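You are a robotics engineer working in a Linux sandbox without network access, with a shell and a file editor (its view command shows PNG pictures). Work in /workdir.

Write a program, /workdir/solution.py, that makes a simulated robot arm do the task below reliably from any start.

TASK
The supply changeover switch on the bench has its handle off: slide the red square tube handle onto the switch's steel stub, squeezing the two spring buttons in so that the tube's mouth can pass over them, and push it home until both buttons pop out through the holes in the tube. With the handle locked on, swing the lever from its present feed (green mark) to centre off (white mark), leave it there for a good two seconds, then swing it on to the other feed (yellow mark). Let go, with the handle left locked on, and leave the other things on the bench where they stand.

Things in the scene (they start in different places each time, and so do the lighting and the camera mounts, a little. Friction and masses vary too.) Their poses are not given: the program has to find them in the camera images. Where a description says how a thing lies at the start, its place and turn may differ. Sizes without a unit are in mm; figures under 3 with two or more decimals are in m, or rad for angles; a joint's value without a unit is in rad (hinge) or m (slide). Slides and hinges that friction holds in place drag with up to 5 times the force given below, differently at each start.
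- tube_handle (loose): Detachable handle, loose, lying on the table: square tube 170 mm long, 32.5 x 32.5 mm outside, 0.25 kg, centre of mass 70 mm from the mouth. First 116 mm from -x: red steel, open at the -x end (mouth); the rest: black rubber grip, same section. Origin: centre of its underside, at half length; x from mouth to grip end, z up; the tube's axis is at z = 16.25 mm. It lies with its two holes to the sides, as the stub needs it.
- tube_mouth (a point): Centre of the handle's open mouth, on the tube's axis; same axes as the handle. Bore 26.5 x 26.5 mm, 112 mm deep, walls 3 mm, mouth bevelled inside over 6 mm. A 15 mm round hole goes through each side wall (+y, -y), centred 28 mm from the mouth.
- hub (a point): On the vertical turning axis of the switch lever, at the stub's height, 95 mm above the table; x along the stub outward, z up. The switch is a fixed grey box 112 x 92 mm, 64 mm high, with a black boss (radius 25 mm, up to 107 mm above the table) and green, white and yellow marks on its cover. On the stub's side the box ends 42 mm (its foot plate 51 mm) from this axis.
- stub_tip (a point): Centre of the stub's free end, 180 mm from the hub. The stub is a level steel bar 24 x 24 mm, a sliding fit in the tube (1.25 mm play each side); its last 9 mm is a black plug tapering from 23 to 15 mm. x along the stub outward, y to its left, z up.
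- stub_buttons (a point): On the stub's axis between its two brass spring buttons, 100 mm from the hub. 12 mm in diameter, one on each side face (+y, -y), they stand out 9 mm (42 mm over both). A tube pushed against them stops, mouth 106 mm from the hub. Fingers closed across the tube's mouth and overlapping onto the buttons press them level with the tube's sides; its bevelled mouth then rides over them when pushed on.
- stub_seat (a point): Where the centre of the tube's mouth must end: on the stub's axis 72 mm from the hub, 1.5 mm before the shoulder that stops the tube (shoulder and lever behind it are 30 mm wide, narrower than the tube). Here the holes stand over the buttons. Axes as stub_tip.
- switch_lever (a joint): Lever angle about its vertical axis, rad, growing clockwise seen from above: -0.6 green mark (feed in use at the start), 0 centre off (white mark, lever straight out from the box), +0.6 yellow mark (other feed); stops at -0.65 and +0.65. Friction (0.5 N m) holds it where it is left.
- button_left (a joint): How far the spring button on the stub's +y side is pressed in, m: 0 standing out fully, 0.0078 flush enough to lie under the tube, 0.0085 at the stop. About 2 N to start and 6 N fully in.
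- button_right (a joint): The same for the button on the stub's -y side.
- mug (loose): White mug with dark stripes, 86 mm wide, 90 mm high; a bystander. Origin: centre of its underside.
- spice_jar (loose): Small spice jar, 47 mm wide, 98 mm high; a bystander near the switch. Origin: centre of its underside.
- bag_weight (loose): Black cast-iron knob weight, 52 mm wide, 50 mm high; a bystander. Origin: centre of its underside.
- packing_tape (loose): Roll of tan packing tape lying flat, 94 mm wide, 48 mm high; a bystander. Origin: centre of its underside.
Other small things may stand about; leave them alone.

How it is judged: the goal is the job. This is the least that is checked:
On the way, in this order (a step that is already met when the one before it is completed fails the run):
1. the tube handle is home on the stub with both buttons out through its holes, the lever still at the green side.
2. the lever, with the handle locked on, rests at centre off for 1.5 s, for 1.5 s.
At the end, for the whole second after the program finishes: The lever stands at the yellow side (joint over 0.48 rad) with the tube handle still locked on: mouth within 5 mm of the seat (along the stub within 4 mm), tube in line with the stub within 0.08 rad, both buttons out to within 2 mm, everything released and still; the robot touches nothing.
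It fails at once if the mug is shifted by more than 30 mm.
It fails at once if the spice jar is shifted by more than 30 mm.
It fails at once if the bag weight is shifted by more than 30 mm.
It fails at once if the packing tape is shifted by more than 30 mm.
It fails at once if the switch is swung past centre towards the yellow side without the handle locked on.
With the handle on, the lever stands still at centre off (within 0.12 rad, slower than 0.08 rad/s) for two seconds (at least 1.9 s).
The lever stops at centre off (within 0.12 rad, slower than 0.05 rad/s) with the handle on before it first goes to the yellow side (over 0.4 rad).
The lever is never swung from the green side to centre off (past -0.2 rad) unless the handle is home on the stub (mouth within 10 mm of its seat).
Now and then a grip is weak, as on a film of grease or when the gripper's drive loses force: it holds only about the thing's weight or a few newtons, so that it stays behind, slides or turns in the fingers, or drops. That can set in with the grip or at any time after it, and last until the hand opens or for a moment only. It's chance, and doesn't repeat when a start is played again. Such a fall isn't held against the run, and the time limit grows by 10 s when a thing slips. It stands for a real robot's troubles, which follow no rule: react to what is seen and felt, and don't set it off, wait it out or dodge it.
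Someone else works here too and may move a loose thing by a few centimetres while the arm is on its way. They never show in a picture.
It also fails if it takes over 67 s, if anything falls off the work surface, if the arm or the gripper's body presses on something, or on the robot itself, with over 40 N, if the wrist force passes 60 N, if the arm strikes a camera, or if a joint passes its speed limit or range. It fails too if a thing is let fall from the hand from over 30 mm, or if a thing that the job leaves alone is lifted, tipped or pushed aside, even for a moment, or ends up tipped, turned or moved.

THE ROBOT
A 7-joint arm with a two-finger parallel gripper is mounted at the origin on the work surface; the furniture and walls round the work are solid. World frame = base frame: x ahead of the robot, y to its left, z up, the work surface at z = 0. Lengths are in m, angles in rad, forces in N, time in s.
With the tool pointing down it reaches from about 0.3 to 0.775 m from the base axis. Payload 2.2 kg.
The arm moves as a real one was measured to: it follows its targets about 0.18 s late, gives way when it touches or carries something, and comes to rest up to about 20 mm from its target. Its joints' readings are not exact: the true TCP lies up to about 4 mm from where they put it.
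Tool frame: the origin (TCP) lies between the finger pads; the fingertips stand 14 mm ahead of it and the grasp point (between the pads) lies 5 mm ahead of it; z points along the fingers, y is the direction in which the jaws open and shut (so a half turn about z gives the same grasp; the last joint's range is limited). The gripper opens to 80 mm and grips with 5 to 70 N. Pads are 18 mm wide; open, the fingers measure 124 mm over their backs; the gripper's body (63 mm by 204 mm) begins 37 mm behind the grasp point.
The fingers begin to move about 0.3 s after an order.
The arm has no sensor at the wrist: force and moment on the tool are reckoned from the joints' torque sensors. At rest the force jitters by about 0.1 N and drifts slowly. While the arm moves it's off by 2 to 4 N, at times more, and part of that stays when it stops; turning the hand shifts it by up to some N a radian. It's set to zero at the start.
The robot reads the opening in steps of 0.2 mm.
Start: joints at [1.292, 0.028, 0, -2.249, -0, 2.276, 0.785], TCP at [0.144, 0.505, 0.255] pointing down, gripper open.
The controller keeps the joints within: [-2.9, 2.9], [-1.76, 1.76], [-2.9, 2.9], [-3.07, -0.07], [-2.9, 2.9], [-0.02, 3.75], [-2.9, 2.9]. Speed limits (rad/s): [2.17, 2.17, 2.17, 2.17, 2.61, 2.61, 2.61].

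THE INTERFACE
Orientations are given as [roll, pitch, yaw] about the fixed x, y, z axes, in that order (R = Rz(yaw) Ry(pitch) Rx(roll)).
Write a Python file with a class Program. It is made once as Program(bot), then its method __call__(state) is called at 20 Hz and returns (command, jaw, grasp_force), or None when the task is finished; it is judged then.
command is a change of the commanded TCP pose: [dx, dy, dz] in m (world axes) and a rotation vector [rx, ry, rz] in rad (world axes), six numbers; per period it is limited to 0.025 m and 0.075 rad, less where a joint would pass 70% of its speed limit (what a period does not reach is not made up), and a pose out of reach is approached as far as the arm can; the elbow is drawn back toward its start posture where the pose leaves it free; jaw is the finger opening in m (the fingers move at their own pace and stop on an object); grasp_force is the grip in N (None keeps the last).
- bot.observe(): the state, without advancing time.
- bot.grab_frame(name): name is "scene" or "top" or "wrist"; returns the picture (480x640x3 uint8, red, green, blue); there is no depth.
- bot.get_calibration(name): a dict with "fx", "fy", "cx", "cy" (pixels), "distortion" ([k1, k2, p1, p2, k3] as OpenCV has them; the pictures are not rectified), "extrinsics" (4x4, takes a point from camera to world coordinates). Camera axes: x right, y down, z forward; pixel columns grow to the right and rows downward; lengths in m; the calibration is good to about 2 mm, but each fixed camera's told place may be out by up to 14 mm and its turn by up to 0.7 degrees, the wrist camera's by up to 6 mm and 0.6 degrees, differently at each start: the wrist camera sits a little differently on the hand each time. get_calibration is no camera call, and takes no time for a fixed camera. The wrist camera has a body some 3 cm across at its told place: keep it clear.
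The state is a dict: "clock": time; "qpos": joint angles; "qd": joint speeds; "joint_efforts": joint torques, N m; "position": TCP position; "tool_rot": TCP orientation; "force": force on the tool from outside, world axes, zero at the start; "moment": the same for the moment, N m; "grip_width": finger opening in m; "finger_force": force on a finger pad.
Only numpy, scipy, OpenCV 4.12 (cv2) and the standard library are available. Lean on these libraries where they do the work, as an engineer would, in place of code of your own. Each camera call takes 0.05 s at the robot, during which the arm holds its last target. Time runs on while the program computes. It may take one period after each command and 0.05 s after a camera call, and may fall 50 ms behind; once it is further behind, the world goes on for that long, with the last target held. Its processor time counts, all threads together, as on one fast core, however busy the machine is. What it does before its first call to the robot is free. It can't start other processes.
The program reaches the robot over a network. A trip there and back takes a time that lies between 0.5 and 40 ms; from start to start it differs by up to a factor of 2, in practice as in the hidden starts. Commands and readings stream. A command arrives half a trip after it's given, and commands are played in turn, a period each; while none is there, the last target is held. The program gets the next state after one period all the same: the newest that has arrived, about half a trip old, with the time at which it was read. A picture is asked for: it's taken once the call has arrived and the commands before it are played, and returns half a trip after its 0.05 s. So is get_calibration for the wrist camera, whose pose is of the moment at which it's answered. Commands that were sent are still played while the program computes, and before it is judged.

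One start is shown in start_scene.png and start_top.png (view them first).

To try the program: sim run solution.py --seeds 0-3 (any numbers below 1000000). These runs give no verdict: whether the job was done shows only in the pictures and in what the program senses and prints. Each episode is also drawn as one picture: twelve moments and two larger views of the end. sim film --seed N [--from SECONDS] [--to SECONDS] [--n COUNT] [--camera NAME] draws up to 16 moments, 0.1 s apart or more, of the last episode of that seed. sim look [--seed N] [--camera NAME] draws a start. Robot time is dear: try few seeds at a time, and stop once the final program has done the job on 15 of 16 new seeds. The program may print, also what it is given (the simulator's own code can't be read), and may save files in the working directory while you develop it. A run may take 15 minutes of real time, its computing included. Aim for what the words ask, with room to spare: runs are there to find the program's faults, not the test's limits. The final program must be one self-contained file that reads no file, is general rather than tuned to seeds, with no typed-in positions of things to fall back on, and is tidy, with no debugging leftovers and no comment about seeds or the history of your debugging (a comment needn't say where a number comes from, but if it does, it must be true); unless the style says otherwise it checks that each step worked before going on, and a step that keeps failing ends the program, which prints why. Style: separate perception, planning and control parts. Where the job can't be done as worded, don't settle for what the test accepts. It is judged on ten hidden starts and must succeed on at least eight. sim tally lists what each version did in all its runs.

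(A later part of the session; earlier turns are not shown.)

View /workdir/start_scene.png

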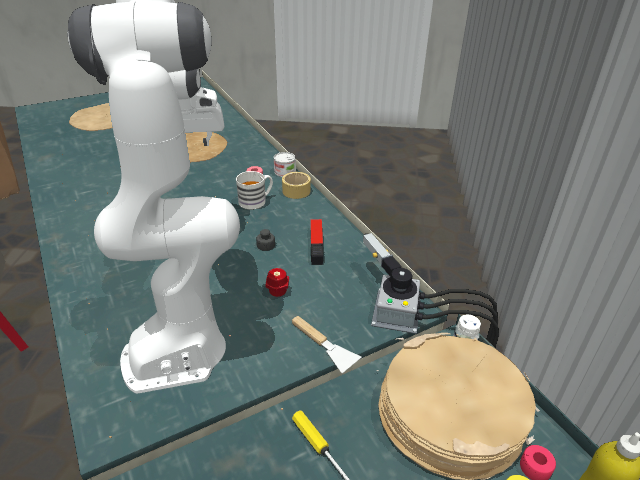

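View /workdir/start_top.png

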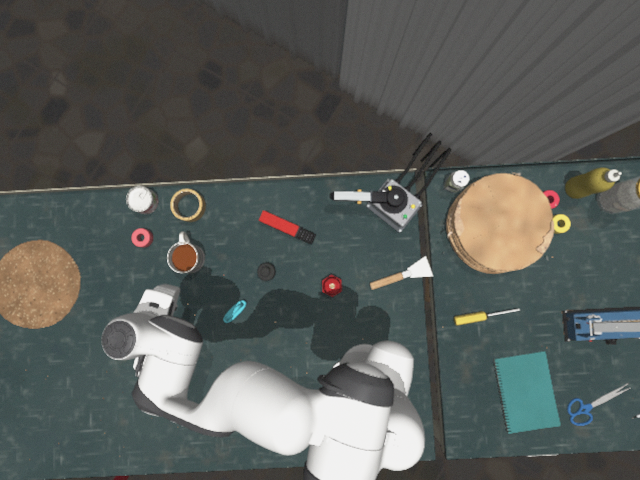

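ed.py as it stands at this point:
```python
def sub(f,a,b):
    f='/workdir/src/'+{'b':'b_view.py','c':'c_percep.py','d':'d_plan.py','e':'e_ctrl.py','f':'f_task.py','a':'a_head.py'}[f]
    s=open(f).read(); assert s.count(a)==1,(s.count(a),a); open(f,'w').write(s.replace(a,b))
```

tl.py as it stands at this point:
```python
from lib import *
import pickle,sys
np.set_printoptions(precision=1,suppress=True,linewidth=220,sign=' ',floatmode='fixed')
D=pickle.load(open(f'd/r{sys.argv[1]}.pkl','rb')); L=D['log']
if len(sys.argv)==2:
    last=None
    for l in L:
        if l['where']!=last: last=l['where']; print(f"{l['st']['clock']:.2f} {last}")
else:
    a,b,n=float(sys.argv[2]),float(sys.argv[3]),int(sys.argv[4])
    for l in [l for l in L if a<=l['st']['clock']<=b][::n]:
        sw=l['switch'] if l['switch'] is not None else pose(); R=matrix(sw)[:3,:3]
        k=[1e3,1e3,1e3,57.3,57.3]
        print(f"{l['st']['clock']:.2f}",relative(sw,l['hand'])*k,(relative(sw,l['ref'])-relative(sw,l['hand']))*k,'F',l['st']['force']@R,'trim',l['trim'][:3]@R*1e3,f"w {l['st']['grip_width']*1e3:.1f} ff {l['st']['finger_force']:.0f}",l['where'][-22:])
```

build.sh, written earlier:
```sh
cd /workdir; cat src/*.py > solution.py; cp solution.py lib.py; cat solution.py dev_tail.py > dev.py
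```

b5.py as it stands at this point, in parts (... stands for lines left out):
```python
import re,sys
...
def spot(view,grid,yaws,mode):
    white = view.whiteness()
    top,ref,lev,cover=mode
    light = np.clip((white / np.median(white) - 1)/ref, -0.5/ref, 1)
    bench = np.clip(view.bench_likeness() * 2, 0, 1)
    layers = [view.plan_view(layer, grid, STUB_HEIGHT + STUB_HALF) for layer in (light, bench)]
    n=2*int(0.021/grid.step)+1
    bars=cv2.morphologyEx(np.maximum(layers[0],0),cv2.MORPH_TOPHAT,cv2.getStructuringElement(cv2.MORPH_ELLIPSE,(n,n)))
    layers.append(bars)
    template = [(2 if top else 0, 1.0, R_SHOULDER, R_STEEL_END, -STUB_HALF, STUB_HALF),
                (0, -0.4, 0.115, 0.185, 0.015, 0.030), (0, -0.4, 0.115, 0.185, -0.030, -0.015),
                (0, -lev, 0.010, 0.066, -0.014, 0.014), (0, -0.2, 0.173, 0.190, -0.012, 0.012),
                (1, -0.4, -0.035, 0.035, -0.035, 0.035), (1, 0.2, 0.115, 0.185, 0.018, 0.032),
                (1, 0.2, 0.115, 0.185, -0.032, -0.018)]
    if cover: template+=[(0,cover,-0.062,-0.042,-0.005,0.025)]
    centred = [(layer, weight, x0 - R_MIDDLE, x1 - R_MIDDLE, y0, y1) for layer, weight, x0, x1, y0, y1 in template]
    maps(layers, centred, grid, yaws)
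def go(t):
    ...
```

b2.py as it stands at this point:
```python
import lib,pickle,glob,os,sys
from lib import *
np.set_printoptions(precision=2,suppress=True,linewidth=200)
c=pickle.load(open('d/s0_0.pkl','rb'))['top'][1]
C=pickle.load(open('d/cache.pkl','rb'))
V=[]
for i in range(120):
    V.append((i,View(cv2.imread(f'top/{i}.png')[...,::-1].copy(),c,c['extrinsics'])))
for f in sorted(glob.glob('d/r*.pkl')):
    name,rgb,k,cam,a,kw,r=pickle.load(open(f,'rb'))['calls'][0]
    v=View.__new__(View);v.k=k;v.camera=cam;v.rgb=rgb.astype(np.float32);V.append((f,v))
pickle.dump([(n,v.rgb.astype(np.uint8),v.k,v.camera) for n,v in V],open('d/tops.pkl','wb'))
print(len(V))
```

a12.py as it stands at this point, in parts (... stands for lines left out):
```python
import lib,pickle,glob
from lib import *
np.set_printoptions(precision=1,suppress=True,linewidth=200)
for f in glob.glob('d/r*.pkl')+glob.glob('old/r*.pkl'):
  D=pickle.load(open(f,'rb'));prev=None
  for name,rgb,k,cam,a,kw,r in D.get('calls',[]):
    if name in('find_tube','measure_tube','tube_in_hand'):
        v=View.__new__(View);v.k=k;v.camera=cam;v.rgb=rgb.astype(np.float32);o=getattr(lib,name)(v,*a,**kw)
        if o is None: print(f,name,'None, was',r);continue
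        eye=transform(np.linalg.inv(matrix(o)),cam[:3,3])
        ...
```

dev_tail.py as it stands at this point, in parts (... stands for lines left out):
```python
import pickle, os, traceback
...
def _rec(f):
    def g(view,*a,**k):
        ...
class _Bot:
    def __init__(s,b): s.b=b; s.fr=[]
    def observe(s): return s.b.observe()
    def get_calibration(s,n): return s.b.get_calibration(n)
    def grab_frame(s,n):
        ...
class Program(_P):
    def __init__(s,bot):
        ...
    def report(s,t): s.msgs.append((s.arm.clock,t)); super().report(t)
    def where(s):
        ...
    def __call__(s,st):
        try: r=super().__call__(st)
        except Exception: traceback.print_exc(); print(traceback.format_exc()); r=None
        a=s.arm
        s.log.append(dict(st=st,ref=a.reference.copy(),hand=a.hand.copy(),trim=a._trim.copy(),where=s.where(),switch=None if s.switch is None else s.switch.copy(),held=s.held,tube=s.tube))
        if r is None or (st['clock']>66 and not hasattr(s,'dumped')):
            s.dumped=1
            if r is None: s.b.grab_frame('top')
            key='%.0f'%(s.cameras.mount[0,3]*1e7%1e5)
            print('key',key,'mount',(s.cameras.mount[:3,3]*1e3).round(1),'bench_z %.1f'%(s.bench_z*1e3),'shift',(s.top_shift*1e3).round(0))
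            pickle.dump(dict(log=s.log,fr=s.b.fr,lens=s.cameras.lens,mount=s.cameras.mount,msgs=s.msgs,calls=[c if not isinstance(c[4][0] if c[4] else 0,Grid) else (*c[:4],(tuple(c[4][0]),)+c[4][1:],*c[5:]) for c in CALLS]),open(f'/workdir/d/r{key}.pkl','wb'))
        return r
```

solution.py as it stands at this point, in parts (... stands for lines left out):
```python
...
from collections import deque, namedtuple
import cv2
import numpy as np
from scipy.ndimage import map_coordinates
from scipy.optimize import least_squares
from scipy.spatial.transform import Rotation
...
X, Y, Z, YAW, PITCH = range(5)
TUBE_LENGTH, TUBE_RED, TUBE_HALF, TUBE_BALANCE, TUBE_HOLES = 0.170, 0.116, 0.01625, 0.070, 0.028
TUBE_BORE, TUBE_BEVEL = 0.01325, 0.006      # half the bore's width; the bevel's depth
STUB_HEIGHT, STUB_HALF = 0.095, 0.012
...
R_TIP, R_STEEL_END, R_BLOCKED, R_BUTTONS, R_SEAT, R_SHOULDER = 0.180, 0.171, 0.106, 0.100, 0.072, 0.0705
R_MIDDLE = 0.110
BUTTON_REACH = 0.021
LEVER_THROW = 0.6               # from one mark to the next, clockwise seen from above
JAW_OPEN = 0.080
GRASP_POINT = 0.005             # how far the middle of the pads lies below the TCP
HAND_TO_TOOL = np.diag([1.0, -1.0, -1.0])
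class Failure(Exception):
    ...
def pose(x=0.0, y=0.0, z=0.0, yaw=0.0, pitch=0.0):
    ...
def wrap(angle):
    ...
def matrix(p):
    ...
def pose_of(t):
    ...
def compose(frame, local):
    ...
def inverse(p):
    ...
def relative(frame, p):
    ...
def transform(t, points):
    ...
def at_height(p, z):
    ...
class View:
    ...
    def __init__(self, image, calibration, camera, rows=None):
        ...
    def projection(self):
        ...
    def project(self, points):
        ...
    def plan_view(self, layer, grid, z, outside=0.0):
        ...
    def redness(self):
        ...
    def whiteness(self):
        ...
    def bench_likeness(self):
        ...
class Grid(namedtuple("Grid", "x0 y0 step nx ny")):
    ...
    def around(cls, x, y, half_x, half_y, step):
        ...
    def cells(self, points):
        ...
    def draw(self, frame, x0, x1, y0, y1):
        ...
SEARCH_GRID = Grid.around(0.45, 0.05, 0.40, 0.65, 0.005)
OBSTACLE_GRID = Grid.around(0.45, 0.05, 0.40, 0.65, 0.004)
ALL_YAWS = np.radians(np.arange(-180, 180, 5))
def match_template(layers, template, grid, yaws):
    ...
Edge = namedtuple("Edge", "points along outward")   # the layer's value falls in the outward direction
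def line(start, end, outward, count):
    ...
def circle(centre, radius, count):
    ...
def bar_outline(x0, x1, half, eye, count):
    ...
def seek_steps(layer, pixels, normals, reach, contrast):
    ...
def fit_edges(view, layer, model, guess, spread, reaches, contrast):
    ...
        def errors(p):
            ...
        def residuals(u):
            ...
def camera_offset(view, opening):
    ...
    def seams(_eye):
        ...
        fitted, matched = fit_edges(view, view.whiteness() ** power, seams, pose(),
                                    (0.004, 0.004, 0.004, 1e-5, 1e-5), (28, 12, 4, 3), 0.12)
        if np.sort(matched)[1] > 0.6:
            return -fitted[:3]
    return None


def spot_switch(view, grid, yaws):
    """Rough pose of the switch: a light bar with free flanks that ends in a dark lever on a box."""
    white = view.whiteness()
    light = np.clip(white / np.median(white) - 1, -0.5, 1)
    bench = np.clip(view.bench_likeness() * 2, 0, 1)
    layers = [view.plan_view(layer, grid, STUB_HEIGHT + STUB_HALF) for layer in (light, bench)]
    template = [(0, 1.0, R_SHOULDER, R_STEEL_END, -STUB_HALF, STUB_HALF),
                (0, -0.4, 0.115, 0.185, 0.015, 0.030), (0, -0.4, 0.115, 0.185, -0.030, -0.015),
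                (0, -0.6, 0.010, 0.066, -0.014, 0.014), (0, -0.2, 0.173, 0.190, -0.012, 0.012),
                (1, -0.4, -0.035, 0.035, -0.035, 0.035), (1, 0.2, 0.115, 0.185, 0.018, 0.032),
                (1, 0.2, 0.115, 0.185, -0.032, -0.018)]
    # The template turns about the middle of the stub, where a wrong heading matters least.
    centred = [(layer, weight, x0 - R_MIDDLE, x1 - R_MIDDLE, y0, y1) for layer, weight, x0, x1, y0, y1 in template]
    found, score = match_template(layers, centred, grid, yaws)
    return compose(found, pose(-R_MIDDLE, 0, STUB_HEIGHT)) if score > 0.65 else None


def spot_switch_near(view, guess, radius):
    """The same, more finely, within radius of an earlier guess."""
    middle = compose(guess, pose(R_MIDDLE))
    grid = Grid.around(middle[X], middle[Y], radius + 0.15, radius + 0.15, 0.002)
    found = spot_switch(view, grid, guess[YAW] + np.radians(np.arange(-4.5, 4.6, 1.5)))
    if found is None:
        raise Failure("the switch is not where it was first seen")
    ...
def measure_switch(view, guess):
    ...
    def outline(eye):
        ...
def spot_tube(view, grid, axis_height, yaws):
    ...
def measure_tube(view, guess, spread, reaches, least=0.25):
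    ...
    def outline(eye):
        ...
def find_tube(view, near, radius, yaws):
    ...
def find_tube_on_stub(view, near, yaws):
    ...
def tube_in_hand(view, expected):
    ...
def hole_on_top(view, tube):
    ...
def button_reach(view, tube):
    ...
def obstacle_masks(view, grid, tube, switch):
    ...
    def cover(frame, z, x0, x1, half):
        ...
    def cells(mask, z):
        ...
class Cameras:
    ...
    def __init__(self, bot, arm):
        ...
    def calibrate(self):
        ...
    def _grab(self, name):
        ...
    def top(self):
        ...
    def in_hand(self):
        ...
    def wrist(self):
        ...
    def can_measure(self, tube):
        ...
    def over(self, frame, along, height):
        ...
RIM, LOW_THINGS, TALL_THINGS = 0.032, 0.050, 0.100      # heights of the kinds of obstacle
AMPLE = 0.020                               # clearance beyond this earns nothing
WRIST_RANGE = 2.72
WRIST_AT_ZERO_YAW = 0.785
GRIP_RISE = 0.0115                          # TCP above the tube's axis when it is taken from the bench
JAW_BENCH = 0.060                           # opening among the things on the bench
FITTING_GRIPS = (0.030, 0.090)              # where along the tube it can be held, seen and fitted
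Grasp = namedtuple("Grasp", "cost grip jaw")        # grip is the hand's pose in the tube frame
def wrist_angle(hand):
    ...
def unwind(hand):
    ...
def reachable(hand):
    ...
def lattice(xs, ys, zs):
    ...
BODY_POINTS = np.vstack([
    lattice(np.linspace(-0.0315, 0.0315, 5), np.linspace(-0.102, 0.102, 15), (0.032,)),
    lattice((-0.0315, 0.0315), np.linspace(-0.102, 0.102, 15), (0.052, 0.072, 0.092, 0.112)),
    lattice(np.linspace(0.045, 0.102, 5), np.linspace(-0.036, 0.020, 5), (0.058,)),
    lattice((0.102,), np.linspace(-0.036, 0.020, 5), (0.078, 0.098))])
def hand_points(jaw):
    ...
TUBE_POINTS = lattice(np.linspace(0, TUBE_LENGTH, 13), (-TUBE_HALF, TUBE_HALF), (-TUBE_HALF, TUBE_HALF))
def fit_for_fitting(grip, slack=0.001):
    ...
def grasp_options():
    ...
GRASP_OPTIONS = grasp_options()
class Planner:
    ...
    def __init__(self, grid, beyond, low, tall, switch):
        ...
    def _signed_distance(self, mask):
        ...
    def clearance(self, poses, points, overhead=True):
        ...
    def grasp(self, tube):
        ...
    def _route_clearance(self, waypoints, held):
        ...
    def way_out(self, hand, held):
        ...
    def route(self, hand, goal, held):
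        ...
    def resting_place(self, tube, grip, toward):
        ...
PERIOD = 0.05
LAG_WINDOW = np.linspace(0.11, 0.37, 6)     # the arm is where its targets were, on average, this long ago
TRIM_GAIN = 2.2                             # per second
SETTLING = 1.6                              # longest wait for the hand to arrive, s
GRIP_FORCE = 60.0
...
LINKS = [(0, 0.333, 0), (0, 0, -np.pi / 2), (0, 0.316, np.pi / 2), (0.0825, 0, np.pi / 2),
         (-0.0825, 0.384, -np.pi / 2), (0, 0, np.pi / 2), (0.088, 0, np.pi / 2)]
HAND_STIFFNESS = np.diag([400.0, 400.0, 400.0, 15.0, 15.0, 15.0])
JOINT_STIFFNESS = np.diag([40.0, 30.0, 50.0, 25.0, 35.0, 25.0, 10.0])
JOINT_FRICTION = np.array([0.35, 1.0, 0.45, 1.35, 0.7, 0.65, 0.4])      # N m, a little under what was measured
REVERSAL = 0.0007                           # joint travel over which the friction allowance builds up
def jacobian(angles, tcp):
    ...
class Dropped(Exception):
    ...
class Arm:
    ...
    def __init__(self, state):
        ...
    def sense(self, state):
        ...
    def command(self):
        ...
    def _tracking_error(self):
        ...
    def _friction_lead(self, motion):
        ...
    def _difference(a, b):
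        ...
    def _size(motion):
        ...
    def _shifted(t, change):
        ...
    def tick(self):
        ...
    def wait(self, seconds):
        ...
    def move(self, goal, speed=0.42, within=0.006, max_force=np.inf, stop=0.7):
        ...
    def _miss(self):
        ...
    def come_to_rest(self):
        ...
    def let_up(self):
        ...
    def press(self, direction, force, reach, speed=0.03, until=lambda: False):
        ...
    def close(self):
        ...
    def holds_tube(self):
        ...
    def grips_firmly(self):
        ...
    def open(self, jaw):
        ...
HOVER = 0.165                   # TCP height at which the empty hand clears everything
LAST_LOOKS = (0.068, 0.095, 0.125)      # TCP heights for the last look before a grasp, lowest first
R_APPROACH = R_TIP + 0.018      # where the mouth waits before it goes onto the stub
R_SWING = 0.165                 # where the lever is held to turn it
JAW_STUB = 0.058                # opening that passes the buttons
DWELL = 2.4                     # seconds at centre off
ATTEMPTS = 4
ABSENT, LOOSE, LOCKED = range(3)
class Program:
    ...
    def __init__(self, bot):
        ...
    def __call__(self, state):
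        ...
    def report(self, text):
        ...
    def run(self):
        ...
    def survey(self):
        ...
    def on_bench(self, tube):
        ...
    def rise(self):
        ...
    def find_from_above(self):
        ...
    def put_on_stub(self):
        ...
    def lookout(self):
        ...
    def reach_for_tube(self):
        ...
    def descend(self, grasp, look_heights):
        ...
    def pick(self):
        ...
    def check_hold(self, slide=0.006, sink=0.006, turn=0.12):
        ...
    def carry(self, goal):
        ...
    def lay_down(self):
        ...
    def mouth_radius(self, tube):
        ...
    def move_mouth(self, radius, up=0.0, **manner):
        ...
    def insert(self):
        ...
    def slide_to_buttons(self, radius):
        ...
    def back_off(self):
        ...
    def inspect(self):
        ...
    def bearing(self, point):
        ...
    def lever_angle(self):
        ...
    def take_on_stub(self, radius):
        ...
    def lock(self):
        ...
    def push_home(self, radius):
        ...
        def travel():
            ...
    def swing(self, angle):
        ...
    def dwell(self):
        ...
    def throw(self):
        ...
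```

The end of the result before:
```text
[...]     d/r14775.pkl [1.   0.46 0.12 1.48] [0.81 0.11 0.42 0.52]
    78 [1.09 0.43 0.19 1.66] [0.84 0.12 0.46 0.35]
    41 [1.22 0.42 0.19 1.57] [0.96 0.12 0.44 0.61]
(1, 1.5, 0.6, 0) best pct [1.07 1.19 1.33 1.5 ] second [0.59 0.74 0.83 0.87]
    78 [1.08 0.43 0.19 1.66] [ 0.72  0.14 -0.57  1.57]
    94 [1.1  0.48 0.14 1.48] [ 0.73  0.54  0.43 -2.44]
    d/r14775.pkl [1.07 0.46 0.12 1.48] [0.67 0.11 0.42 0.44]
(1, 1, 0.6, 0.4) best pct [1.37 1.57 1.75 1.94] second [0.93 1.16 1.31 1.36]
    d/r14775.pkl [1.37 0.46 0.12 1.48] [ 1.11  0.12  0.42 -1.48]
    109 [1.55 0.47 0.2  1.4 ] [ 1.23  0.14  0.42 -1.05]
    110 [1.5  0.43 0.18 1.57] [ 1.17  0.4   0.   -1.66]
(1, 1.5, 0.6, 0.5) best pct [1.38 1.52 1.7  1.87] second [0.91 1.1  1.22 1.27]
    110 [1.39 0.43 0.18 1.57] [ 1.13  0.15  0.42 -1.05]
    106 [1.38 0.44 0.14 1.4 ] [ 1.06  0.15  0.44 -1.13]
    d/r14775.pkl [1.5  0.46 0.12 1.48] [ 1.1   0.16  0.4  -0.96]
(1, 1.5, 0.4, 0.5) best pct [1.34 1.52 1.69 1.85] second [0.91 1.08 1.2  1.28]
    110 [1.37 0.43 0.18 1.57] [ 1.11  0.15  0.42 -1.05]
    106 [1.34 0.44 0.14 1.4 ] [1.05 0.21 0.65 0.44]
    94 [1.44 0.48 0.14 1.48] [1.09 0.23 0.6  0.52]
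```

```bash
cd /workdir && sed -i 's|top,ref,lev,cover=mode|top,ref,lev,cover,lo=mode|; s|-0.5/ref, 1)|lo, 1)|; s|^for MODE in .*|for MODE in [(1,1.5,.6,0,0),(1,1.5,.4,0,0),(1,1.25,.5,0,0),(1,2,.6,0,0),(0,1.5,.6,0,0)]:|' b5.py && python3 b5.py
```

```text
(1, 1.5, 0.6, 0, 0) best pct [0.77 1.04 1.2  1.33] second [0.5  0.64 0.72 0.74]
    94 [0.77 0.48 0.14 1.48] [ 0.58  0.14 -0.58  2.44]
    106 [0.99 0.44 0.14 1.4 ] [ 0.66  0.12 -0.57  2.27]
    90 [1.04 0.48 0.18 1.48] [ 0.67  0.14 -0.57  2.27]
(1, 1.5, 0.4, 0, 0) best pct [0.77 1.07 1.21 1.34] second [0.51 0.64 0.72 0.74]
    94 [0.77 0.48 0.14 1.48] [ 0.58  0.14 -0.58  2.44]
    106 [0.99 0.44 0.14 1.4 ] [ 0.66  0.12 -0.57  2.27]
    90 [1.04 0.48 0.18 1.48] [ 0.67  0.14 -0.57  2.27]
(1, 1.25, 0.5, 0, 0) best pct [0.88 1.08 1.2  1.33] second [0.49 0.67 0.74 0.78]
    94 [0.88 0.48 0.14 1.48] [ 0.59  0.14 -0.58  2.44]
    78 [1.04 0.43 0.19 1.66] [ 0.65  0.13 -0.58  2.53]
    119 [1.04 0.51 0.12 1.4 ] [ 0.65  0.16 -0.57  2.44]
(1, 2, 0.6, 0, 0) best pct [0.62 1.03 1.18 1.29] second [0.47 0.58 0.65 0.68]
    94 [0.62 0.48 0.14 1.48] [ 0.6   0.32 -0.11  2.01]
    106 [0.84 0.44 0.14 1.4 ] [ 0.61  0.12 -0.57  2.27]
    90 [0.92 0.48 0.18 1.48] [ 0.61  0.14 -0.57  2.27]
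(0, 1.5, 0.6, 0, 0) best pct [0.84 1.04 1.2  1.33] second [0.77 0.83 0.9  0.97]
    94 [ 0.84  0.32 -0.12  2.01] [ 0.79  0.08  0.48 -0.61]
    106 [0.99 0.44 0.14 1.4 ] [ 0.83  0.12 -0.57  2.27]
    90 [1.04 0.48 0.18 1.48] [ 0.86  0.3  -0.09  2.01]
```

```bash
cd /workdir && python3 - <<'E'
s=open('b5.py').read()
s=s.replace("layers.append(bars)","layers.append(np.minimum(bars*ref/top,1))")
import re
s=re.sub(r"for MODE in .*","for MODE in [(1,2,.6,0,0),(1,2,1.,0,0),(1,1.5,.8,0,0),(.8,2,1.,0,0),(1,2,1.,0,-.05)]:",s)
open('b5.py','w').write(s)
E
python3 b5.py
```

```text
(1, 2, 0.6, 0, 0) best pct [1.03 1.13 1.25 1.35] second [0.65 0.81 0.89 0.94]
    94 [1.03 0.48 0.14 1.48] [ 0.92  0.32 -0.11  2.01]
    70 [1.19 0.49 0.21 1.31] [ 0.92  0.15 -0.56  1.57]
    119 [1.11 0.51 0.12 1.4 ] [ 0.82  0.16 -0.57  2.44]
(1, 2, 1.0, 0, 0) best pct [1.02 1.1  1.24 1.35] second [0.63 0.8  0.89 0.94]
    94 [1.03 0.48 0.14 1.48] [ 0.92  0.32 -0.11  2.01]
    119 [1.07 0.51 0.12 1.4 ] [ 0.81  0.17 -0.57  2.44]
    70 [1.18 0.49 0.21 1.31] [ 0.92  0.15 -0.56  1.57]
(1, 1.5, 0.8, 0, 0) best pct [1.   1.1  1.23 1.34] second [0.59 0.77 0.85 0.88]
    119 [1.05 0.51 0.12 1.4 ] [ 0.79  0.16 -0.57  2.44]
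    70 [1.17 0.49 0.21 1.31] [ 0.88  0.15 -0.56  1.57]
    95 [1.06 0.49 0.09 1.48] [ 0.76  0.45 -0.05  2.53]
(0.8, 2, 1.0, 0, 0) best pct [1.03 1.11 1.25 1.35] second [0.66 0.85 0.94 1.05]
    94 [1.07 0.48 0.14 1.48] [ 0.94  0.32 -0.11  2.01]
    119 [1.07 0.51 0.12 1.4 ] [ 0.84  0.17 -0.57  2.44]
    70 [1.19 0.49 0.21 1.31] [ 0.95  0.15 -0.56  1.57]
(1, 2, 1.0, 0, -0.05) best pct [1.05 1.16 1.3  1.42] second [0.66 0.85 0.92 0.98]
    94 [1.12 0.48 0.14 1.48] [ 0.96  0.32 -0.11  2.01]
    95 [1.11 0.49 0.09 1.48] [ 0.86  0.45 -0.05  2.53]
    119 [1.11 0.51 0.12 1.4 ] [ 0.85  0.45 -0.02  2.53]
```

```bash
cd /workdir && python3 - <<'E'
s=open('b5.py').read()
s=s.replace("layers.append(np.minimum(bars*ref/top,1))","""layers.append(np.minimum(bars*ref/top,1))
    r,g,b=cv2.split(view.rgb); layers.append(view.plan_view(np.clip((np.minimum(r,g)-b-10)/30,0,1),grid,STUB_HEIGHT))""")
s=s.replace("if cover: template+=[(0,cover,-0.062,-0.042,-0.005,0.025)]","""if cover: template+=[(3,cover,.094,.106,.012,.021),(3,cover,.094,.106,-.021,-.012),(3,-cover,.074,.088,-.021,.021),(3,-cover,.112,.126,-.021,.021)]""")
import re
s=re.sub(r"for MODE in .*","for MODE in [(1.5,1.5,.6,.3,-.33),(1.5,1.5,.6,.5,-.33),(1.5,1.5,.6,.5,-.15),(1.25,1.25,.6,.5,-.2)]:",s)
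open('b5.py','w').write(s)
E
python3 b5.py
```

```text
(1.5, 1.5, 0.6, 0.3, -0.33) best pct [1.33 1.45 1.64 1.83] second [0.69 0.8  0.93 1.05]
    94 [1.38 0.48 0.14 1.48] [ 0.8   0.46 -0.03 -1.57]
    107 [1.63 0.48 0.06 1.57] [ 1.05  0.47 -0.08  2.88]
    d/r14775.pkl [1.33 0.46 0.12 1.48] [ 0.74  0.27 -0.04 -2.79]
(1.5, 1.5, 0.6, 0.5, -0.33) best pct [1.5  1.66 1.85 2.09] second [0.98 1.08 1.22 1.29]
    d/r14775.pkl [1.5  0.46 0.12 1.48] [ 1.11  0.27 -0.04 -2.79]
    94 [1.56 0.48 0.14 1.48] [ 1.1   0.3  -0.05  0.35]
    109 [1.62 0.47 0.2  1.4 ] [ 1.13  0.15 -0.24  0.  ]
(1.5, 1.5, 0.6, 0.5, -0.15) best pct [1.42 1.63 1.82 2.07] second [0.97 1.07 1.19 1.28]
    94 [1.42 0.48 0.14 1.48] [ 1.08  0.3  -0.05  0.35]
    d/r14775.pkl [1.5  0.46 0.12 1.48] [ 1.11  0.27 -0.04 -2.79]
    109 [1.61 0.47 0.2  1.4 ] [ 1.13  0.15 -0.24  0.  ]
(1.25, 1.25, 0.6, 0.5, -0.2) best pct [1.47 1.65 1.85 2.09] second [0.99 1.09 1.21 1.31]
    d/r14775.pkl [1.47 0.46 0.12 1.48] [ 1.13  0.27 -0.04 -2.79]
    109 [1.6  0.47 0.2  1.4 ] [ 1.15  0.15 -0.24  0.  ]
    94 [1.6  0.48 0.14 1.48] [ 1.12  0.3  -0.05  0.35]
```

```bash
cd /workdir && python3 - <<'E'
s=open('src/c_percep.py').read()
a=s.index('def spot_switch(view'); b=s.index('    # The template turns about')
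s=s[:a]+'''def spot_switch(view, grid, yaws):
    """Rough pose of the switch: a narrow light bar with brass buttons that ends in a dark lever on a box."""
    white = view.whiteness()
    r, g, b = cv2.split(view.rgb)
    light = view.plan_view(np.clip((white / np.median(white) - 1) / 1.5, -1 / 3, 1), grid, STUB_HEIGHT + STUB_HALF)
    bench = view.plan_view(np.clip(view.bench_likeness() * 2, 0, 1), grid, STUB_HEIGHT + STUB_HALF)
    brass = view.plan_view(np.clip((np.minimum(r, g) - b - 10) / 30, 0, 1), grid, STUB_HEIGHT)
    across = 2 * int(1.75 * STUB_HALF / grid.step) + 1
    narrow = cv2.morphologyEx(np.maximum(light, 0), cv2.MORPH_TOPHAT,
                              cv2.getStructuringElement(cv2.MORPH_ELLIPSE, (across, across)))
    layers = [light, bench, narrow, brass]
    template = [(2, 1.0, R_SHOULDER, R_STEEL_END, -STUB_HALF, STUB_HALF),
                (0, -0.4, 0.115, 0.185, 0.015, 0.030), (0, -0.4, 0.115, 0.185, -0.030, -0.015),
                (0, -0.6, 0.010, 0.066, -0.014, 0.014), (0, -0.2, 0.173, 0.190, -0.012, 0.012),
                (1, -0.4, -0.035, 0.035, -0.035, 0.035), (1, 0.2, 0.115, 0.185, 0.018, 0.032),
                (1, 0.2, 0.115, 0.185, -0.032, -0.018),
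                (3, 0.3, 0.094, 0.106, 0.012, 0.021), (3, 0.3, 0.094, 0.106, -0.021, -0.012),
                (3, -0.3, 0.074, 0.088, -0.021, 0.021), (3, -0.3, 0.112, 0.126, -0.021, 0.021)]
'''+s[b:]
open('src/c_percep.py','w').write(s)
E
sh build.sh; awk 'length>120' solution.py; python3 -m pyflakes solution.py
cat > b6.py <<'E'
import lib,pickle,glob,time,importlib.util
from lib import *
from multiprocessing import Pool
np.set_printoptions(precision=2,suppress=True,linewidth=200)
sp=importlib.util.spec_from_file_location('o','old/sol_2000.py');old=importlib.util.module_from_spec(sp);sp.loader.exec_module(old)
def bloom(a,k,s=18): return a+k*cv2.GaussianBlur(np.maximum(a-170,0),(0,0),s)
rng=np.random.default_rng(0)
A=dict(none=lambda a:a,bloom=lambda a:bloom(a,.9),wide=lambda a:bloom(a,1.2,45),bright=lambda a:bloom(a*1.3,.3),dim=lambda a:a*.65,warm=lambda a:a*[1.07,1,.9],cool=lambda a:a*[.92,1,1.1],
 noise=lambda a:a+rng.normal(0,5,a.shape),blur=lambda a:cv2.GaussianBlur(a,(0,0),1.3),haze=lambda a:a*.85+30)
mt=lib.match_template;S=[]
def m(*a):
    o=mt(*a);S.append(o[1]);return o
lib.match_template=m
def mk(rgb,k,cam,g):
    v=View.__new__(View);v.k=k;v.camera=cam;v.rgb=np.clip(g(rgb.astype(np.float32)),0,255).round().astype(np.float32);return v
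def go(t):
    n,rgb,k,cam=t;out=[]
    v=mk(rgb,k,cam,A['none']);r0=spot_switch(v,SEARCH_GRID,ALL_YAWS);ref=old.spot_switch_near(v,r0,.012)
    for an in ['none']+list(np.random.default_rng(hash(str(n))%999).choice(list(A)[1:],3,False)):
        v=mk(rgb,k,cam,A[an]);S.clear()
        try: r=spot_switch_near(v,spot_switch(v,SEARCH_GRID,ALL_YAWS),.012);e=np.abs((compose(r,pose(.11))-compose(ref,pose(.11)))[[0,1,3]]*[1e3,1e3,57]).max()
        except Exception as x: e=999
        out.append((e,min(S),n,an))
    return out
with Pool(4) as p: O=sum(p.map(go,pickle.load(open('d/tops.pkl','rb'))),[])
print(sorted(O,key=lambda o:-o[0])[:6]);print(sorted(O,key=lambda o:o[1])[:4])
for f in glob.glob('d/r*.pkl'):
    cs=[c for c in pickle.load(open(f,'rb'))['calls'] if c[0]=='spot_switch']
    for name,rgb,k,cam,a,kw,r in cs[2:]:
        S.clear();E=[]
        for an,g in A.items():
            o=spot_switch(mk(rgb,k,cam,g),Grid(*a[0]),a[1]);E.append(99 if o is None else np.abs((compose(o,pose(.11))-compose(r,pose(.11)))[[0,1,3]]*[1e3,1e3,57]).max())
        print(f,np.array(S),np.array(E).round())
t=time.process_time();spot_switch(mk(rgb,k,cam,A['none']),SEARCH_GRID,ALL_YAWS);print(time.process_time()-t)
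E
python3 b6.py; ls wr | head -3; ls wr | wc -l; ls d old | head -60
```

```text
[(np.float64(2.984513020910308), 1.6260678825602928, 31, 'none'), (np.float64(2.984513020910308), 1.5987351418420186, 31, np.str_('bright')), (np.float64(2.984513020910308), 1.5953426116929508, 31, np.str_('haze')), (np.float64(2.984513020910308), 1.550756936157557, 31, np.str_('dim')), (np.float64(2.984513020910308), 1.3210497848478095, 49, np.str_('cool')), (np.float64(2.984513020910308), 1.2029902204489094, 63, np.str_('cool'))]
[(np.float64(0.0), 1.062922055152359, 94, np.str_('haze')), (np.float64(0.0), 1.1232168865126089, 98, np.str_('cool')), (np.float64(2.0000000000000018), 1.1299504975185461, 41, np.str_('cool')), (np.float64(2.0000000000000018), 1.1555526278060415, 94, np.str_('blur'))]
d/r82593.pkl [1.7  1.75 1.61 1.51 1.69 1.54 1.59 1.69 1.71 1.45] [0. 0. 0. 0. 0. 0. 0. 0. 0. 0.]
d/r11788.pkl [1.67 1.68 1.59 1.41 1.66 1.39 1.52 1.65 1.7  1.44] [2. 2. 2. 2. 2. 0. 0. 2. 0. 2.]
d/r33602.pkl [1.57 1.54 1.48 1.49 1.54 1.48 1.38 1.56 1.59 1.36] [1. 1. 1. 1. 1. 2. 1. 1. 1. 1.]
d/r82590.pkl [1.69 1.73 1.6  1.5  1.68 1.52 1.58 1.68 1.71 1.44] [0. 0. 0. 0. 0. 0. 0. 0. 0. 0.]
d/r72352.pkl [1.67 1.62 1.51 1.32 1.65 1.53 1.5  1.66 1.69 1.38] [1. 1. 1. 1. 1. 1. 1. 1. 1. 1.]
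d/r33578.pkl [1.57 1.53 1.47 1.49 1.54 1.48 1.36 1.56 1.59 1.35] [1. 1. 1. 1. 1. 1. 1. 1. 1. 1.]
d/r72288.pkl [1.66 1.61 1.5  1.35 1.63 1.51 1.49 1.64 1.67 1.37] [2. 2. 1. 2. 2. 1. 2. 2. 2. 2.]
0.562203332000001
300.png
301.png
302.png
80
d:
cache.pkl
p1.pkl
r11788.pkl
r14775.pkl
r33578.pkl
r33602.pkl
r72288.pkl
r72352.pkl
r82590.pkl
r82593.pkl
s0_0.pkl
tops.pkl

old:
r10531.pkl
r11235.pkl
r15781.pkl
r18435.pkl
r28941.pkl
r34251.pkl
r52281.pkl
r55690.pkl
r57061.pkl
r6316.pkl
r6789.pkl
r7836.pkl
r87549.pkl
r87551.pkl
r98162.pkl
r99123.pkl
sol_2000.py
```

```bash
cd /workdir && python3 - <<'E'
from ed import sub
sub('c','STUB_HEIGHT)) if score > 0.65 else None','STUB_HEIGHT)) if score > 0.8 else None')
E
sh build.sh; cat > b7.py <<'E'
exec(open('b6.py').read().split("def go(t)")[0])
for f in glob.glob('old/r*.pkl'):
    cs=[c for c in pickle.load(open(f,'rb')).get('calls',[]) if c[0]=='spot_switch']
    for name,rgb,k,cam,a,kw,r in cs:
        S.clear();o=spot_switch(mk(rgb,k,cam,A['none']),Grid(*a[0]),a[1])
        print(round(S[0],2),99 if o is None else round(np.abs((compose(o,pose(.11))-compose(r,pose(.11)))[[0,1,3]]*[1e3,1e3,57]).max()),end=' | ')
E
python3 b7.py; echo; md5sum solution.py
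for s in 2006 3000 3001 3002 3003 3004 3005 3006 3007; do sim run solution.py --seeds $s > o$s.txt 2>&1 & done; wait; cat o2006.txt o300[0-7].txt | grep -v '^1 run'
```

```text
1.85 0 | 1.93 2 | 1.64 1 | 1.7 0 | 1.89 0 | 1.4 3 | 1.87 0 | 1.98 1 | 1.75 1 | 1.72 0 | 1.89 2 | 1.55 1 | 1.62 0 | 1.82 1 | 1.72 2 | 1.55 5 | 1.76 2 | 1.66 0 | 1.81 0 | 1.82 2 | 1.84 0 | 1.77 0 | 1.95 0 | 1.88 2 | 
a0dcadd1c245f2d0d2bda75b23e3ed7b  solution.py
seed 2006: ran (49.15 s, 1.38 s of it while the program computed)
  peaks (forces smoothed over 0.04 s; joint_speed as a share of its limit): {'wrist_N': 9.25, 'joint_speed': 0.52}; upsets: ['tube_handle was moved 24 mm at 1.9 s']
  printed:
     10.8 s  laying the handle down to take a better hold of it
     36.5 s  mouth 72.5 mm from the hub, lever at -0.61 rad, brass out to 21.0 and 21.8 mm
     43.8 s  rested at centre off (-0.01 rad)
     47.8 s  mouth 73.8 mm from the hub, lever at +0.58 rad, brass out to 20.8 and 22.0 mm
     47.8 s  done: lever at the yellow mark, handle locked on
seed 2006 drawn, picture: /workdir/pics/film_61_2006.png
seed 3000: ran (37.06 s, 1.3 s of it while the program computed)
  peaks (forces smoothed over 0.04 s; joint_speed as a share of its limit): {'wrist_N': 9.85, 'joint_speed': 0.39}; upsets: ['tube_handle was moved 17 mm at 2.4 s']
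  printed:
     18.7 s  mouth 107.4 mm from the hub, lever at -0.60 rad, brass out to 0.0 and 0.0 mm
     24.4 s  mouth 72.4 mm from the hub, lever at -0.61 rad, brass out to 21.0 and 21.5 mm
     31.7 s  rested at centre off (-0.00 rad)
     35.7 s  mouth 73.7 mm from the hub, lever at +0.59 rad, brass out to 20.3 and 22.0 mm
     35.7 s  done: lever at the yellow mark, handle locked on
seed 3000 drawn, picture: /workdir/pics/film_62_3000.png
seed 3001: ran (46.43 s, 1.52 s of it while the program computed)
  peaks (forces smoothed over 0.04 s; joint_speed as a share of its limit): {'wrist_N': 11.42, 'joint_speed': 0.45}
  printed:
     11.6 s  laying the handle down to take a better hold of it
     33.4 s  mouth 72.6 mm from the hub, lever at -0.61 rad, brass out to 21.0 and 21.8 mm
     41.0 s  rested at centre off (-0.00 rad)
     45.1 s  mouth 74.2 mm from the hub, lever at +0.59 rad, brass out to 20.5 and 22.0 mm
     45.1 s  done: lever at the yellow mark, handle locked on
seed 3001 drawn, picture: /workdir/pics/film_60_3001.png
seed 3002: ran (37.36 s, 1.44 s of it while the program computed)
  peaks (forces smoothed over 0.04 s; joint_speed as a share of its limit): {'wrist_N': 9.96, 'joint_speed': 0.45}
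  printed:
     24.6 s  mouth 72.7 mm from the hub, lever at -0.61 rad, brass out to 21.0 and 22.0 mm
     32.0 s  rested at centre off (-0.00 rad)
     36.0 s  mouth 74.6 mm from the hub, lever at +0.59 rad, brass out to 20.8 and 21.8 mm
     36.0 s  done: lever at the yellow mark, handle locked on
seed 3002 drawn, picture: /workdir/pics/film_63_3002.png
seed 3003: stopped at 13.68 s: the force at the wrist passed 60 N (13.68 s, 1.36 s of it while the program computed)
  peaks (forces smoothed over 0.04 s; joint_speed as a share of its limit): {'wrist_N': 60.0, 'joint_speed': 0.52}
  printed:
     11.5 s  laying the handle down to take a better hold of it
seed 3003 drawn, picture: /workdir/pics/film_65_3003.png
seed 3004: ran (38.33 s, 1.42 s of it while the program computed)
  peaks (forces smoothed over 0.04 s; joint_speed as a share of its limit): {'wrist_N': 10.39, 'joint_speed': 0.5}
  printed:
     25.7 s  mouth 71.8 mm from the hub, lever at -0.61 rad, brass out to 21.8 and 20.8 mm
     32.9 s  rested at centre off (-0.00 rad)
     37.0 s  mouth 73.3 mm from the hub, lever at +0.58 rad, brass out to 20.5 and 22.3 mm
     37.0 s  done: lever at the yellow mark, handle locked on
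seed 3004 drawn, picture: /workdir/pics/film_64_3004.png
seed 3005: ran (38.7 s, 1.41 s of it while the program computed)
  peaks (forces smoothed over 0.04 s; joint_speed as a share of its limit): {'wrist_N': 9.31, 'joint_speed': 0.64}; upsets: ['tube_handle was moved 35 mm at 6.9 s']
  printed:
     26.1 s  mouth 72.6 mm from the hub, lever at -0.61 rad, brass out to 21.0 and 21.8 mm
     33.4 s  rested at centre off (-0.00 rad)
     37.4 s  mouth 73.9 mm from the hub, lever at +0.59 rad, brass out to 20.5 and 22.3 mm
     37.4 s  done: lever at the yellow mark, handle locked on
seed 3005 drawn, picture: /workdir/pics/film_66_3005.png
seed 3006: ran (39.38 s, 1.18 s of it while the program computed)
  peaks (forces smoothed over 0.04 s; joint_speed as a share of its limit): {'wrist_N': 10.42, 'joint_speed': 0.64}; upsets: ['tube_handle was moved 27 mm at 6.1 s']
  printed:
     26.7 s  mouth 72.6 mm from the hub, lever at -0.61 rad, brass out to 21.0 and 21.8 mm
     34.0 s  rested at centre off (-0.00 rad)
     38.1 s  mouth 73.4 mm from the hub, lever at +0.59 rad, brass out to 20.5 and 22.0 mm
     38.1 s  done: lever at the yellow mark, handle locked on
seed 3006 drawn, picture: /workdir/pics/film_67_3006.png
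seed 3007: ran (39.03 s, 1.33 s of it while the program computed)
  peaks (forces smoothed over 0.04 s; joint_speed as a share of its limit): {'wrist_N': 9.93, 'joint_speed': 0.62}; upsets: ['tube_handle was moved 22 mm at 6.4 s']
  printed:
     26.5 s  mouth 72.4 mm from the hub, lever at -0.60 rad, brass out to 21.5 and 21.3 mm
     33.6 s  rested at centre off (-0.00 rad)
     37.7 s  mouth 74.5 mm from the hub, lever at +0.59 rad, brass out to 20.8 and 22.0 mm
     37.7 s  done: lever at the yellow mark, handle locked on
seed 3007 drawn, picture: /workdir/pics/film_59_3007.png
```

```bash
cd /workdir && sim film --seed 3003 --from 10.5 --to 13.7 --n 12
```

View /workdir/pics/film_65_3003.png

```text
picture: /workdir/pics/part_2_3003.png
```

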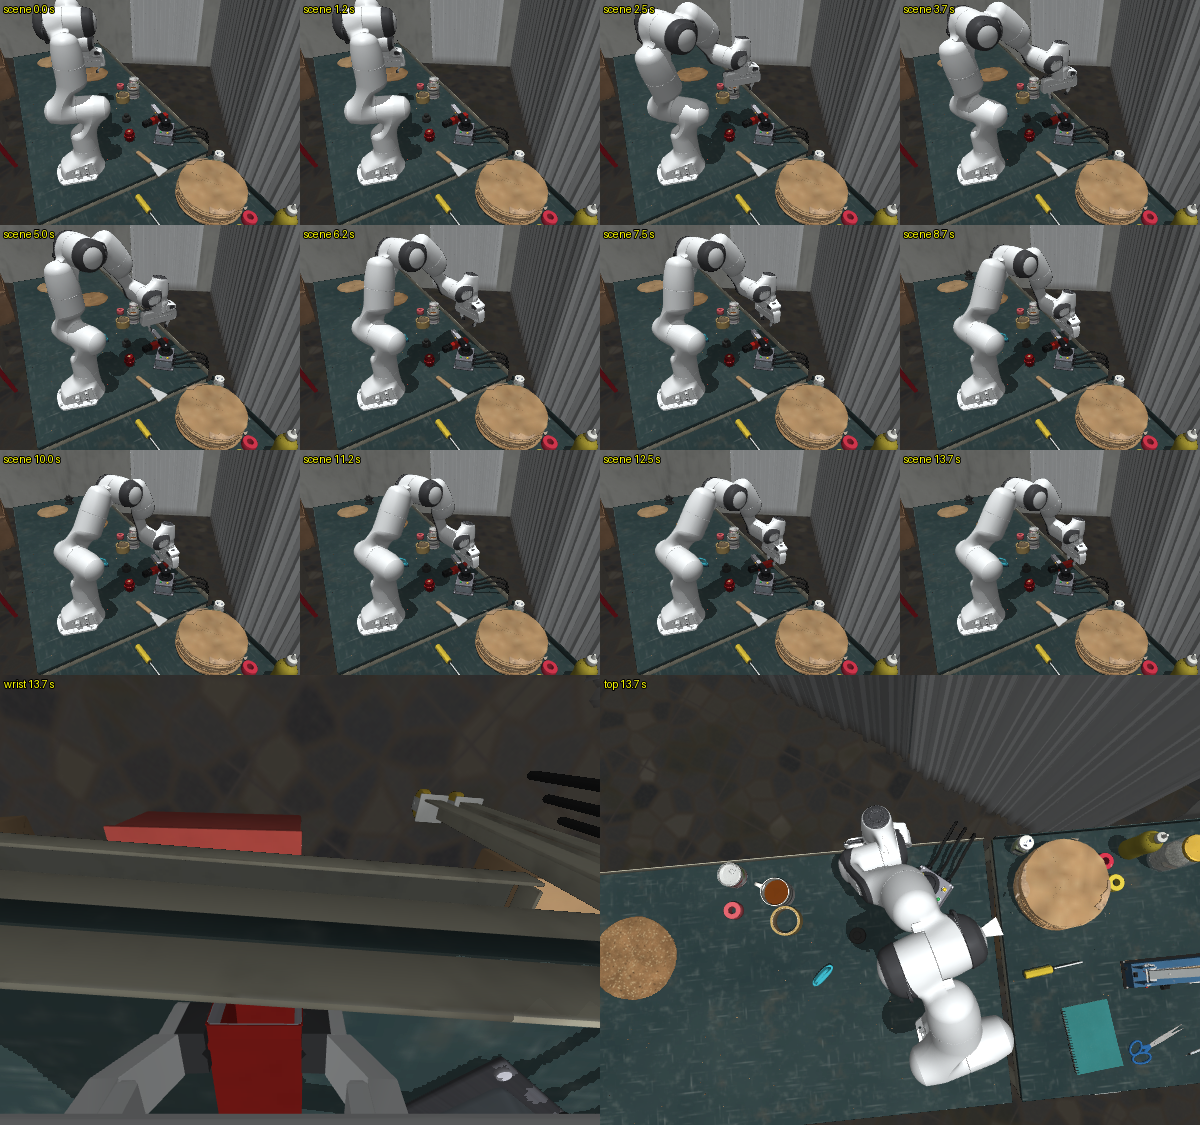

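```bash
cd /workdir && sed -i "s/(st\['clock'\]>66 and not hasattr(s,'dumped'))/((st['clock']>66 or np.linalg.norm(st['force'])>35) and not hasattr(s,'dumped'))/" dev_tail.py && sh build.sh && sim run dev.py --seeds 3003 | tee o3003.txt; K=$(grep -oP 'key \K\d+' o3003.txt|head -1); python3 tl.py $K 10.5 14 2; sim look --seed 3003 --camera top
```

View /workdir/pics/part_2_3003.png

```text
seed 3003: stopped at 17.68 s: the force at the wrist passed 60 N (17.68 s, 1.39 s of it while the program computed)
  peaks (forces smoothed over 0.04 s; joint_speed as a share of its limit): {'wrist_N': 60.04, 'joint_speed': 0.52}
  printed:
     10.8 s  the fingers have no good hold of the handle
     15.6 s  laying the handle down to take a better hold of it
    key 44238 mount [ 84.4 -15.3  77.6] bench_z -1.5 shift [-3. -3.  0.]
seed 3003 drawn, picture: /workdir/pics/film_68_3003.png
1 run
10.52 [150.4 -71.7 -67.0 -80.3  -0.1] [-0.4  0.9 -0.2 -0.6  0.1] F [ 4.2  1.3  1.3] trim [-0.2 -2.4  4.2] w 43.4 ff 0 n_stub/pick/close/wait
10.62 [150.4 -71.7 -67.0 -80.2  -0.1] [-0.4  0.9 -0.2 -0.6  0.1] F [ 4.2  1.2  1.4] trim [-0.2 -2.4  4.2] w 33.6 ff 0 n_stub/pick/close/wait
10.72 [150.5 -71.7 -67.0 -80.2  -0.1] [-0.4  0.9 -0.2 -0.7  0.1] F [ 4.5  1.2  1.3] trim [-0.2 -2.4  4.2] w 32.2 ff 60 n_stub/pick/close/wait
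10.82 [150.5 -71.7 -67.0 -80.1  -0.1] [-0.4  0.9 -0.2 -0.7  0.1] F [ 4.5  1.2  1.0] trim [-0.2 -2.4  4.2] w 32.2 ff 45 put_on_stub/pick/open
10.92 [150.6 -71.7 -67.0 -80.1  -0.1] [-0.5  0.8 -0.2 -0.8  0.1] F [ 4.3  1.3  1.5] trim [-0.2 -2.4  4.2] w 32.5 ff 15 put_on_stub/pick/open
11.02 [150.7 -71.7 -67.0 -80.0  -0.1] [-0.6  0.8 -0.2 -0.8  0.1] F [ 4.2  1.5  1.3] trim [-0.2 -2.4  4.2] w 32.5 ff 14 put_on_stub/pick/open
11.12 [150.7 -71.7 -67.0 -80.0  -0.1] [-0.6  0.8 -0.2 -0.9  0.1] F [ 4.1  1.4  1.0] trim [-0.2 -2.4  4.2] w 32.5 ff 14 put_on_stub/pick/open
11.22 [150.8 -71.6 -67.0 -79.9  -0.1] [-0.7  0.8 -0.2 -1.0  0.1] F [ 3.7  1.4  1.3] trim [-0.2 -2.4  4.2] w 35.2 ff 0 put_on_stub/pick/open
11.32 [150.6 -71.7 -67.0 -79.9  -0.1] [-0.6  0.8 -0.2 -1.0  0.1] F [ 3.6  1.5  1.2] trim [-0.2 -2.4  4.2] w 44.0 ff 0 put_on_stub/pick/open
11.42 [150.5 -71.8 -67.0 -79.8  -0.1] [-0.4  0.9  0.3 -1.0  0.1] F [ 3.6  1.2  1.0] trim [-0.3 -2.3  4.2] w 54.0 ff 0 stub/pick/descend/move
11.52 [150.3 -71.8 -67.1 -79.8  -0.1] [-0.3  0.9  4.5 -1.1  0.1] F [ 3.5  1.2  1.0] trim [-0.4 -2.1  4.1] w 59.2 ff 0 stub/pick/descend/move
11.62 [150.4 -71.9 -66.9 -79.9  -0.1] [-0.3  1.0 12.7 -1.0  0.1] F [ 3.6  1.2  0.7] trim [-0.4 -1.9  4.1] w 59.9 ff 0 stub/pick/descend/move
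11.72 [150.3 -72.4 -65.2 -80.4  -0.2] [-0.2  1.5 20.6 -0.5  0.2] F [ 3.7  0.3 -0.1] trim [-0.5 -1.6  4.2] w 59.9 ff 0 stub/pick/descend/move
11.82 [150.0 -73.0 -60.7 -80.8  -0.3] [ 0.1  2.1 23.8 -0.1  0.3] F [ 3.8 -0.2 -1.1] trim [-0.5 -1.1  4.2] w 59.9 ff 0 stub/pick/descend/move
11.92 [150.4 -73.3 -52.9 -81.0  -0.3] [-0.3  2.4 21.8  0.2  0.3] F [ 4.4 -0.2 -1.3] trim [-0.5 -0.6  4.2] w 59.9 ff 0 stub/pick/descend/move
12.02 [150.9 -73.5 -43.2 -81.1  -0.3] [-0.8  2.6 15.7  0.2  0.3] F [ 3.0  0.2 -0.7] trim [-0.6 -0.0  4.2] w 59.9 ff 0 stub/pick/descend/move
12.12 [151.1 -73.2 -34.0 -81.1  -0.2] [-1.1  2.4  8.1  0.2  0.2] F [ 2.8  0.3 -0.8] trim [-0.9  0.5  4.2] w 59.9 ff 0 stub/pick/descend/move
12.22 [151.0 -72.5 -27.1 -81.0  -0.2] [-1.0  1.6  1.6  0.1  0.2] F [ 2.1  0.2 -0.4] trim [-1.1  0.9  4.0] w 59.9 ff 0 stub/pick/descend/move
12.32 [150.7 -71.3 -23.3 -81.0  -0.2] [-0.6  0.4 -2.2  0.1  0.2] F [ 2.2 -0.9  0.3] trim [-1.2  1.1  3.7] w 59.9 ff 0 end/wrist/come_to_rest
12.42 [149.8 -69.3 -22.5 -80.9  -0.1] [ 0.3 -1.5 -3.2  0.0  0.1] F [ 2.3 -1.5  0.1] trim [-1.2  0.9  3.0] w 59.9 ff 0 stub/pick/descend/move
12.61 [149.5 -68.7 -23.2 -80.9   0.1] [ 0.6 -2.2 -4.4  0.0 -0.1] F [ 2.3 -1.5  0.2] trim [-1.1  0.4  2.5] w 59.9 ff 0 stub/pick/descend/move
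12.71 [149.3 -68.4 -24.2 -80.8   0.2] [ 0.7 -2.4 -7.4  0.0 -0.2] F [ 2.4 -1.7  0.7] trim [-1.0 -0.1  2.1] w 59.9 ff 0 stub/pick/descend/move
12.81 [149.4 -68.5 -25.8 -80.8   0.3] [  0.6  -2.3 -11.3   0.1  -0.3] F [ 2.5 -1.5  1.0] trim [-0.8 -0.6  2.0] w 59.9 ff 0 stub/pick/descend/move
12.91 [149.9 -68.6 -28.6 -80.9   0.4] [  0.1  -2.2 -15.3   0.1  -0.4] F [ 2.0 -0.8  1.2] trim [-0.7 -1.1  1.9] w 59.9 ff 0 stub/pick/descend/move
13.01 [149.8 -69.0 -32.8 -81.0   0.4] [  0.2  -1.7 -18.4   0.3  -0.4] F [ 1.7 -0.7  1.4] trim [-0.7 -1.6  1.9] w 59.9 ff 0 stub/pick/descend/move
13.11 [149.2 -69.6 -38.6 -81.1   0.3] [  0.7  -1.1 -18.9   0.5  -0.3] F [ 2.4 -0.1  0.8] trim [-0.6 -1.9  1.9] w 59.9 ff 0 stub/pick/descend/move
13.21 [149.0 -69.9 -45.6 -81.1   0.2] [  1.0  -0.8 -16.4   0.6  -0.2] F [ 3.3  0.1  0.2] trim [-0.3 -2.1  1.9] w 59.9 ff 0 stub/pick/descend/move
13.31 [148.9 -70.1 -53.0 -80.9   0.2] [  1.0  -0.5 -11.8   0.4  -0.2] F [ 3.6  0.3  0.2] trim [-0.1 -2.2  1.9] w 59.9 ff 0 stub/pick/descend/move
13.41 [148.8 -70.4 -59.6 -80.5   0.1] [ 1.1 -0.3 -6.7  0.0 -0.1] F [ 3.9 -0.1  1.2] trim [ 0.1 -2.3  1.9] w 59.9 ff 0 stub/pick/descend/move
13.51 [148.9 -70.7 -64.6 -80.3   0.1] [ 1.0  0.0 -2.4 -0.2 -0.1] F [ 3.5 -0.8  1.3] trim [ 0.4 -2.3  2.0] w 59.9 ff 0 stub/pick/descend/move
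13.61 [149.1 -71.1 -67.7 -80.3   0.0] [ 0.8  0.5  0.4 -0.2 -0.0] F [ 3.1 -1.1  1.5] trim [ 0.5 -2.2  2.3] w 59.9 ff 0 stub/pick/descend/move
13.71 [149.4 -71.5 -69.0 -80.3   0.0] [ 0.5  0.9  1.8 -0.2 -0.0] F [ 2.6 -1.0  1.6] trim [ 0.7 -2.1  2.8] w 59.9 ff 0 stub/pick/descend/move
13.81 [149.5 -71.9 -69.1 -80.3  -0.1] [ 0.4  1.2  1.9 -0.2  0.1] F [ 2.9 -1.0  1.6] trim [ 0.8 -1.8  3.2] w 59.9 ff 0 stub/pick/descend/move
13.91 [149.7 -72.2 -68.8 -80.5  -0.2] [ 0.2  1.5  1.5 -0.0  0.2] F [ 2.6 -1.2  1.0] trim [ 0.8 -1.5  3.6] w 59.9 ff 0 stub/pick/descend/move
picture: /workdir/pics/look_210.png
```

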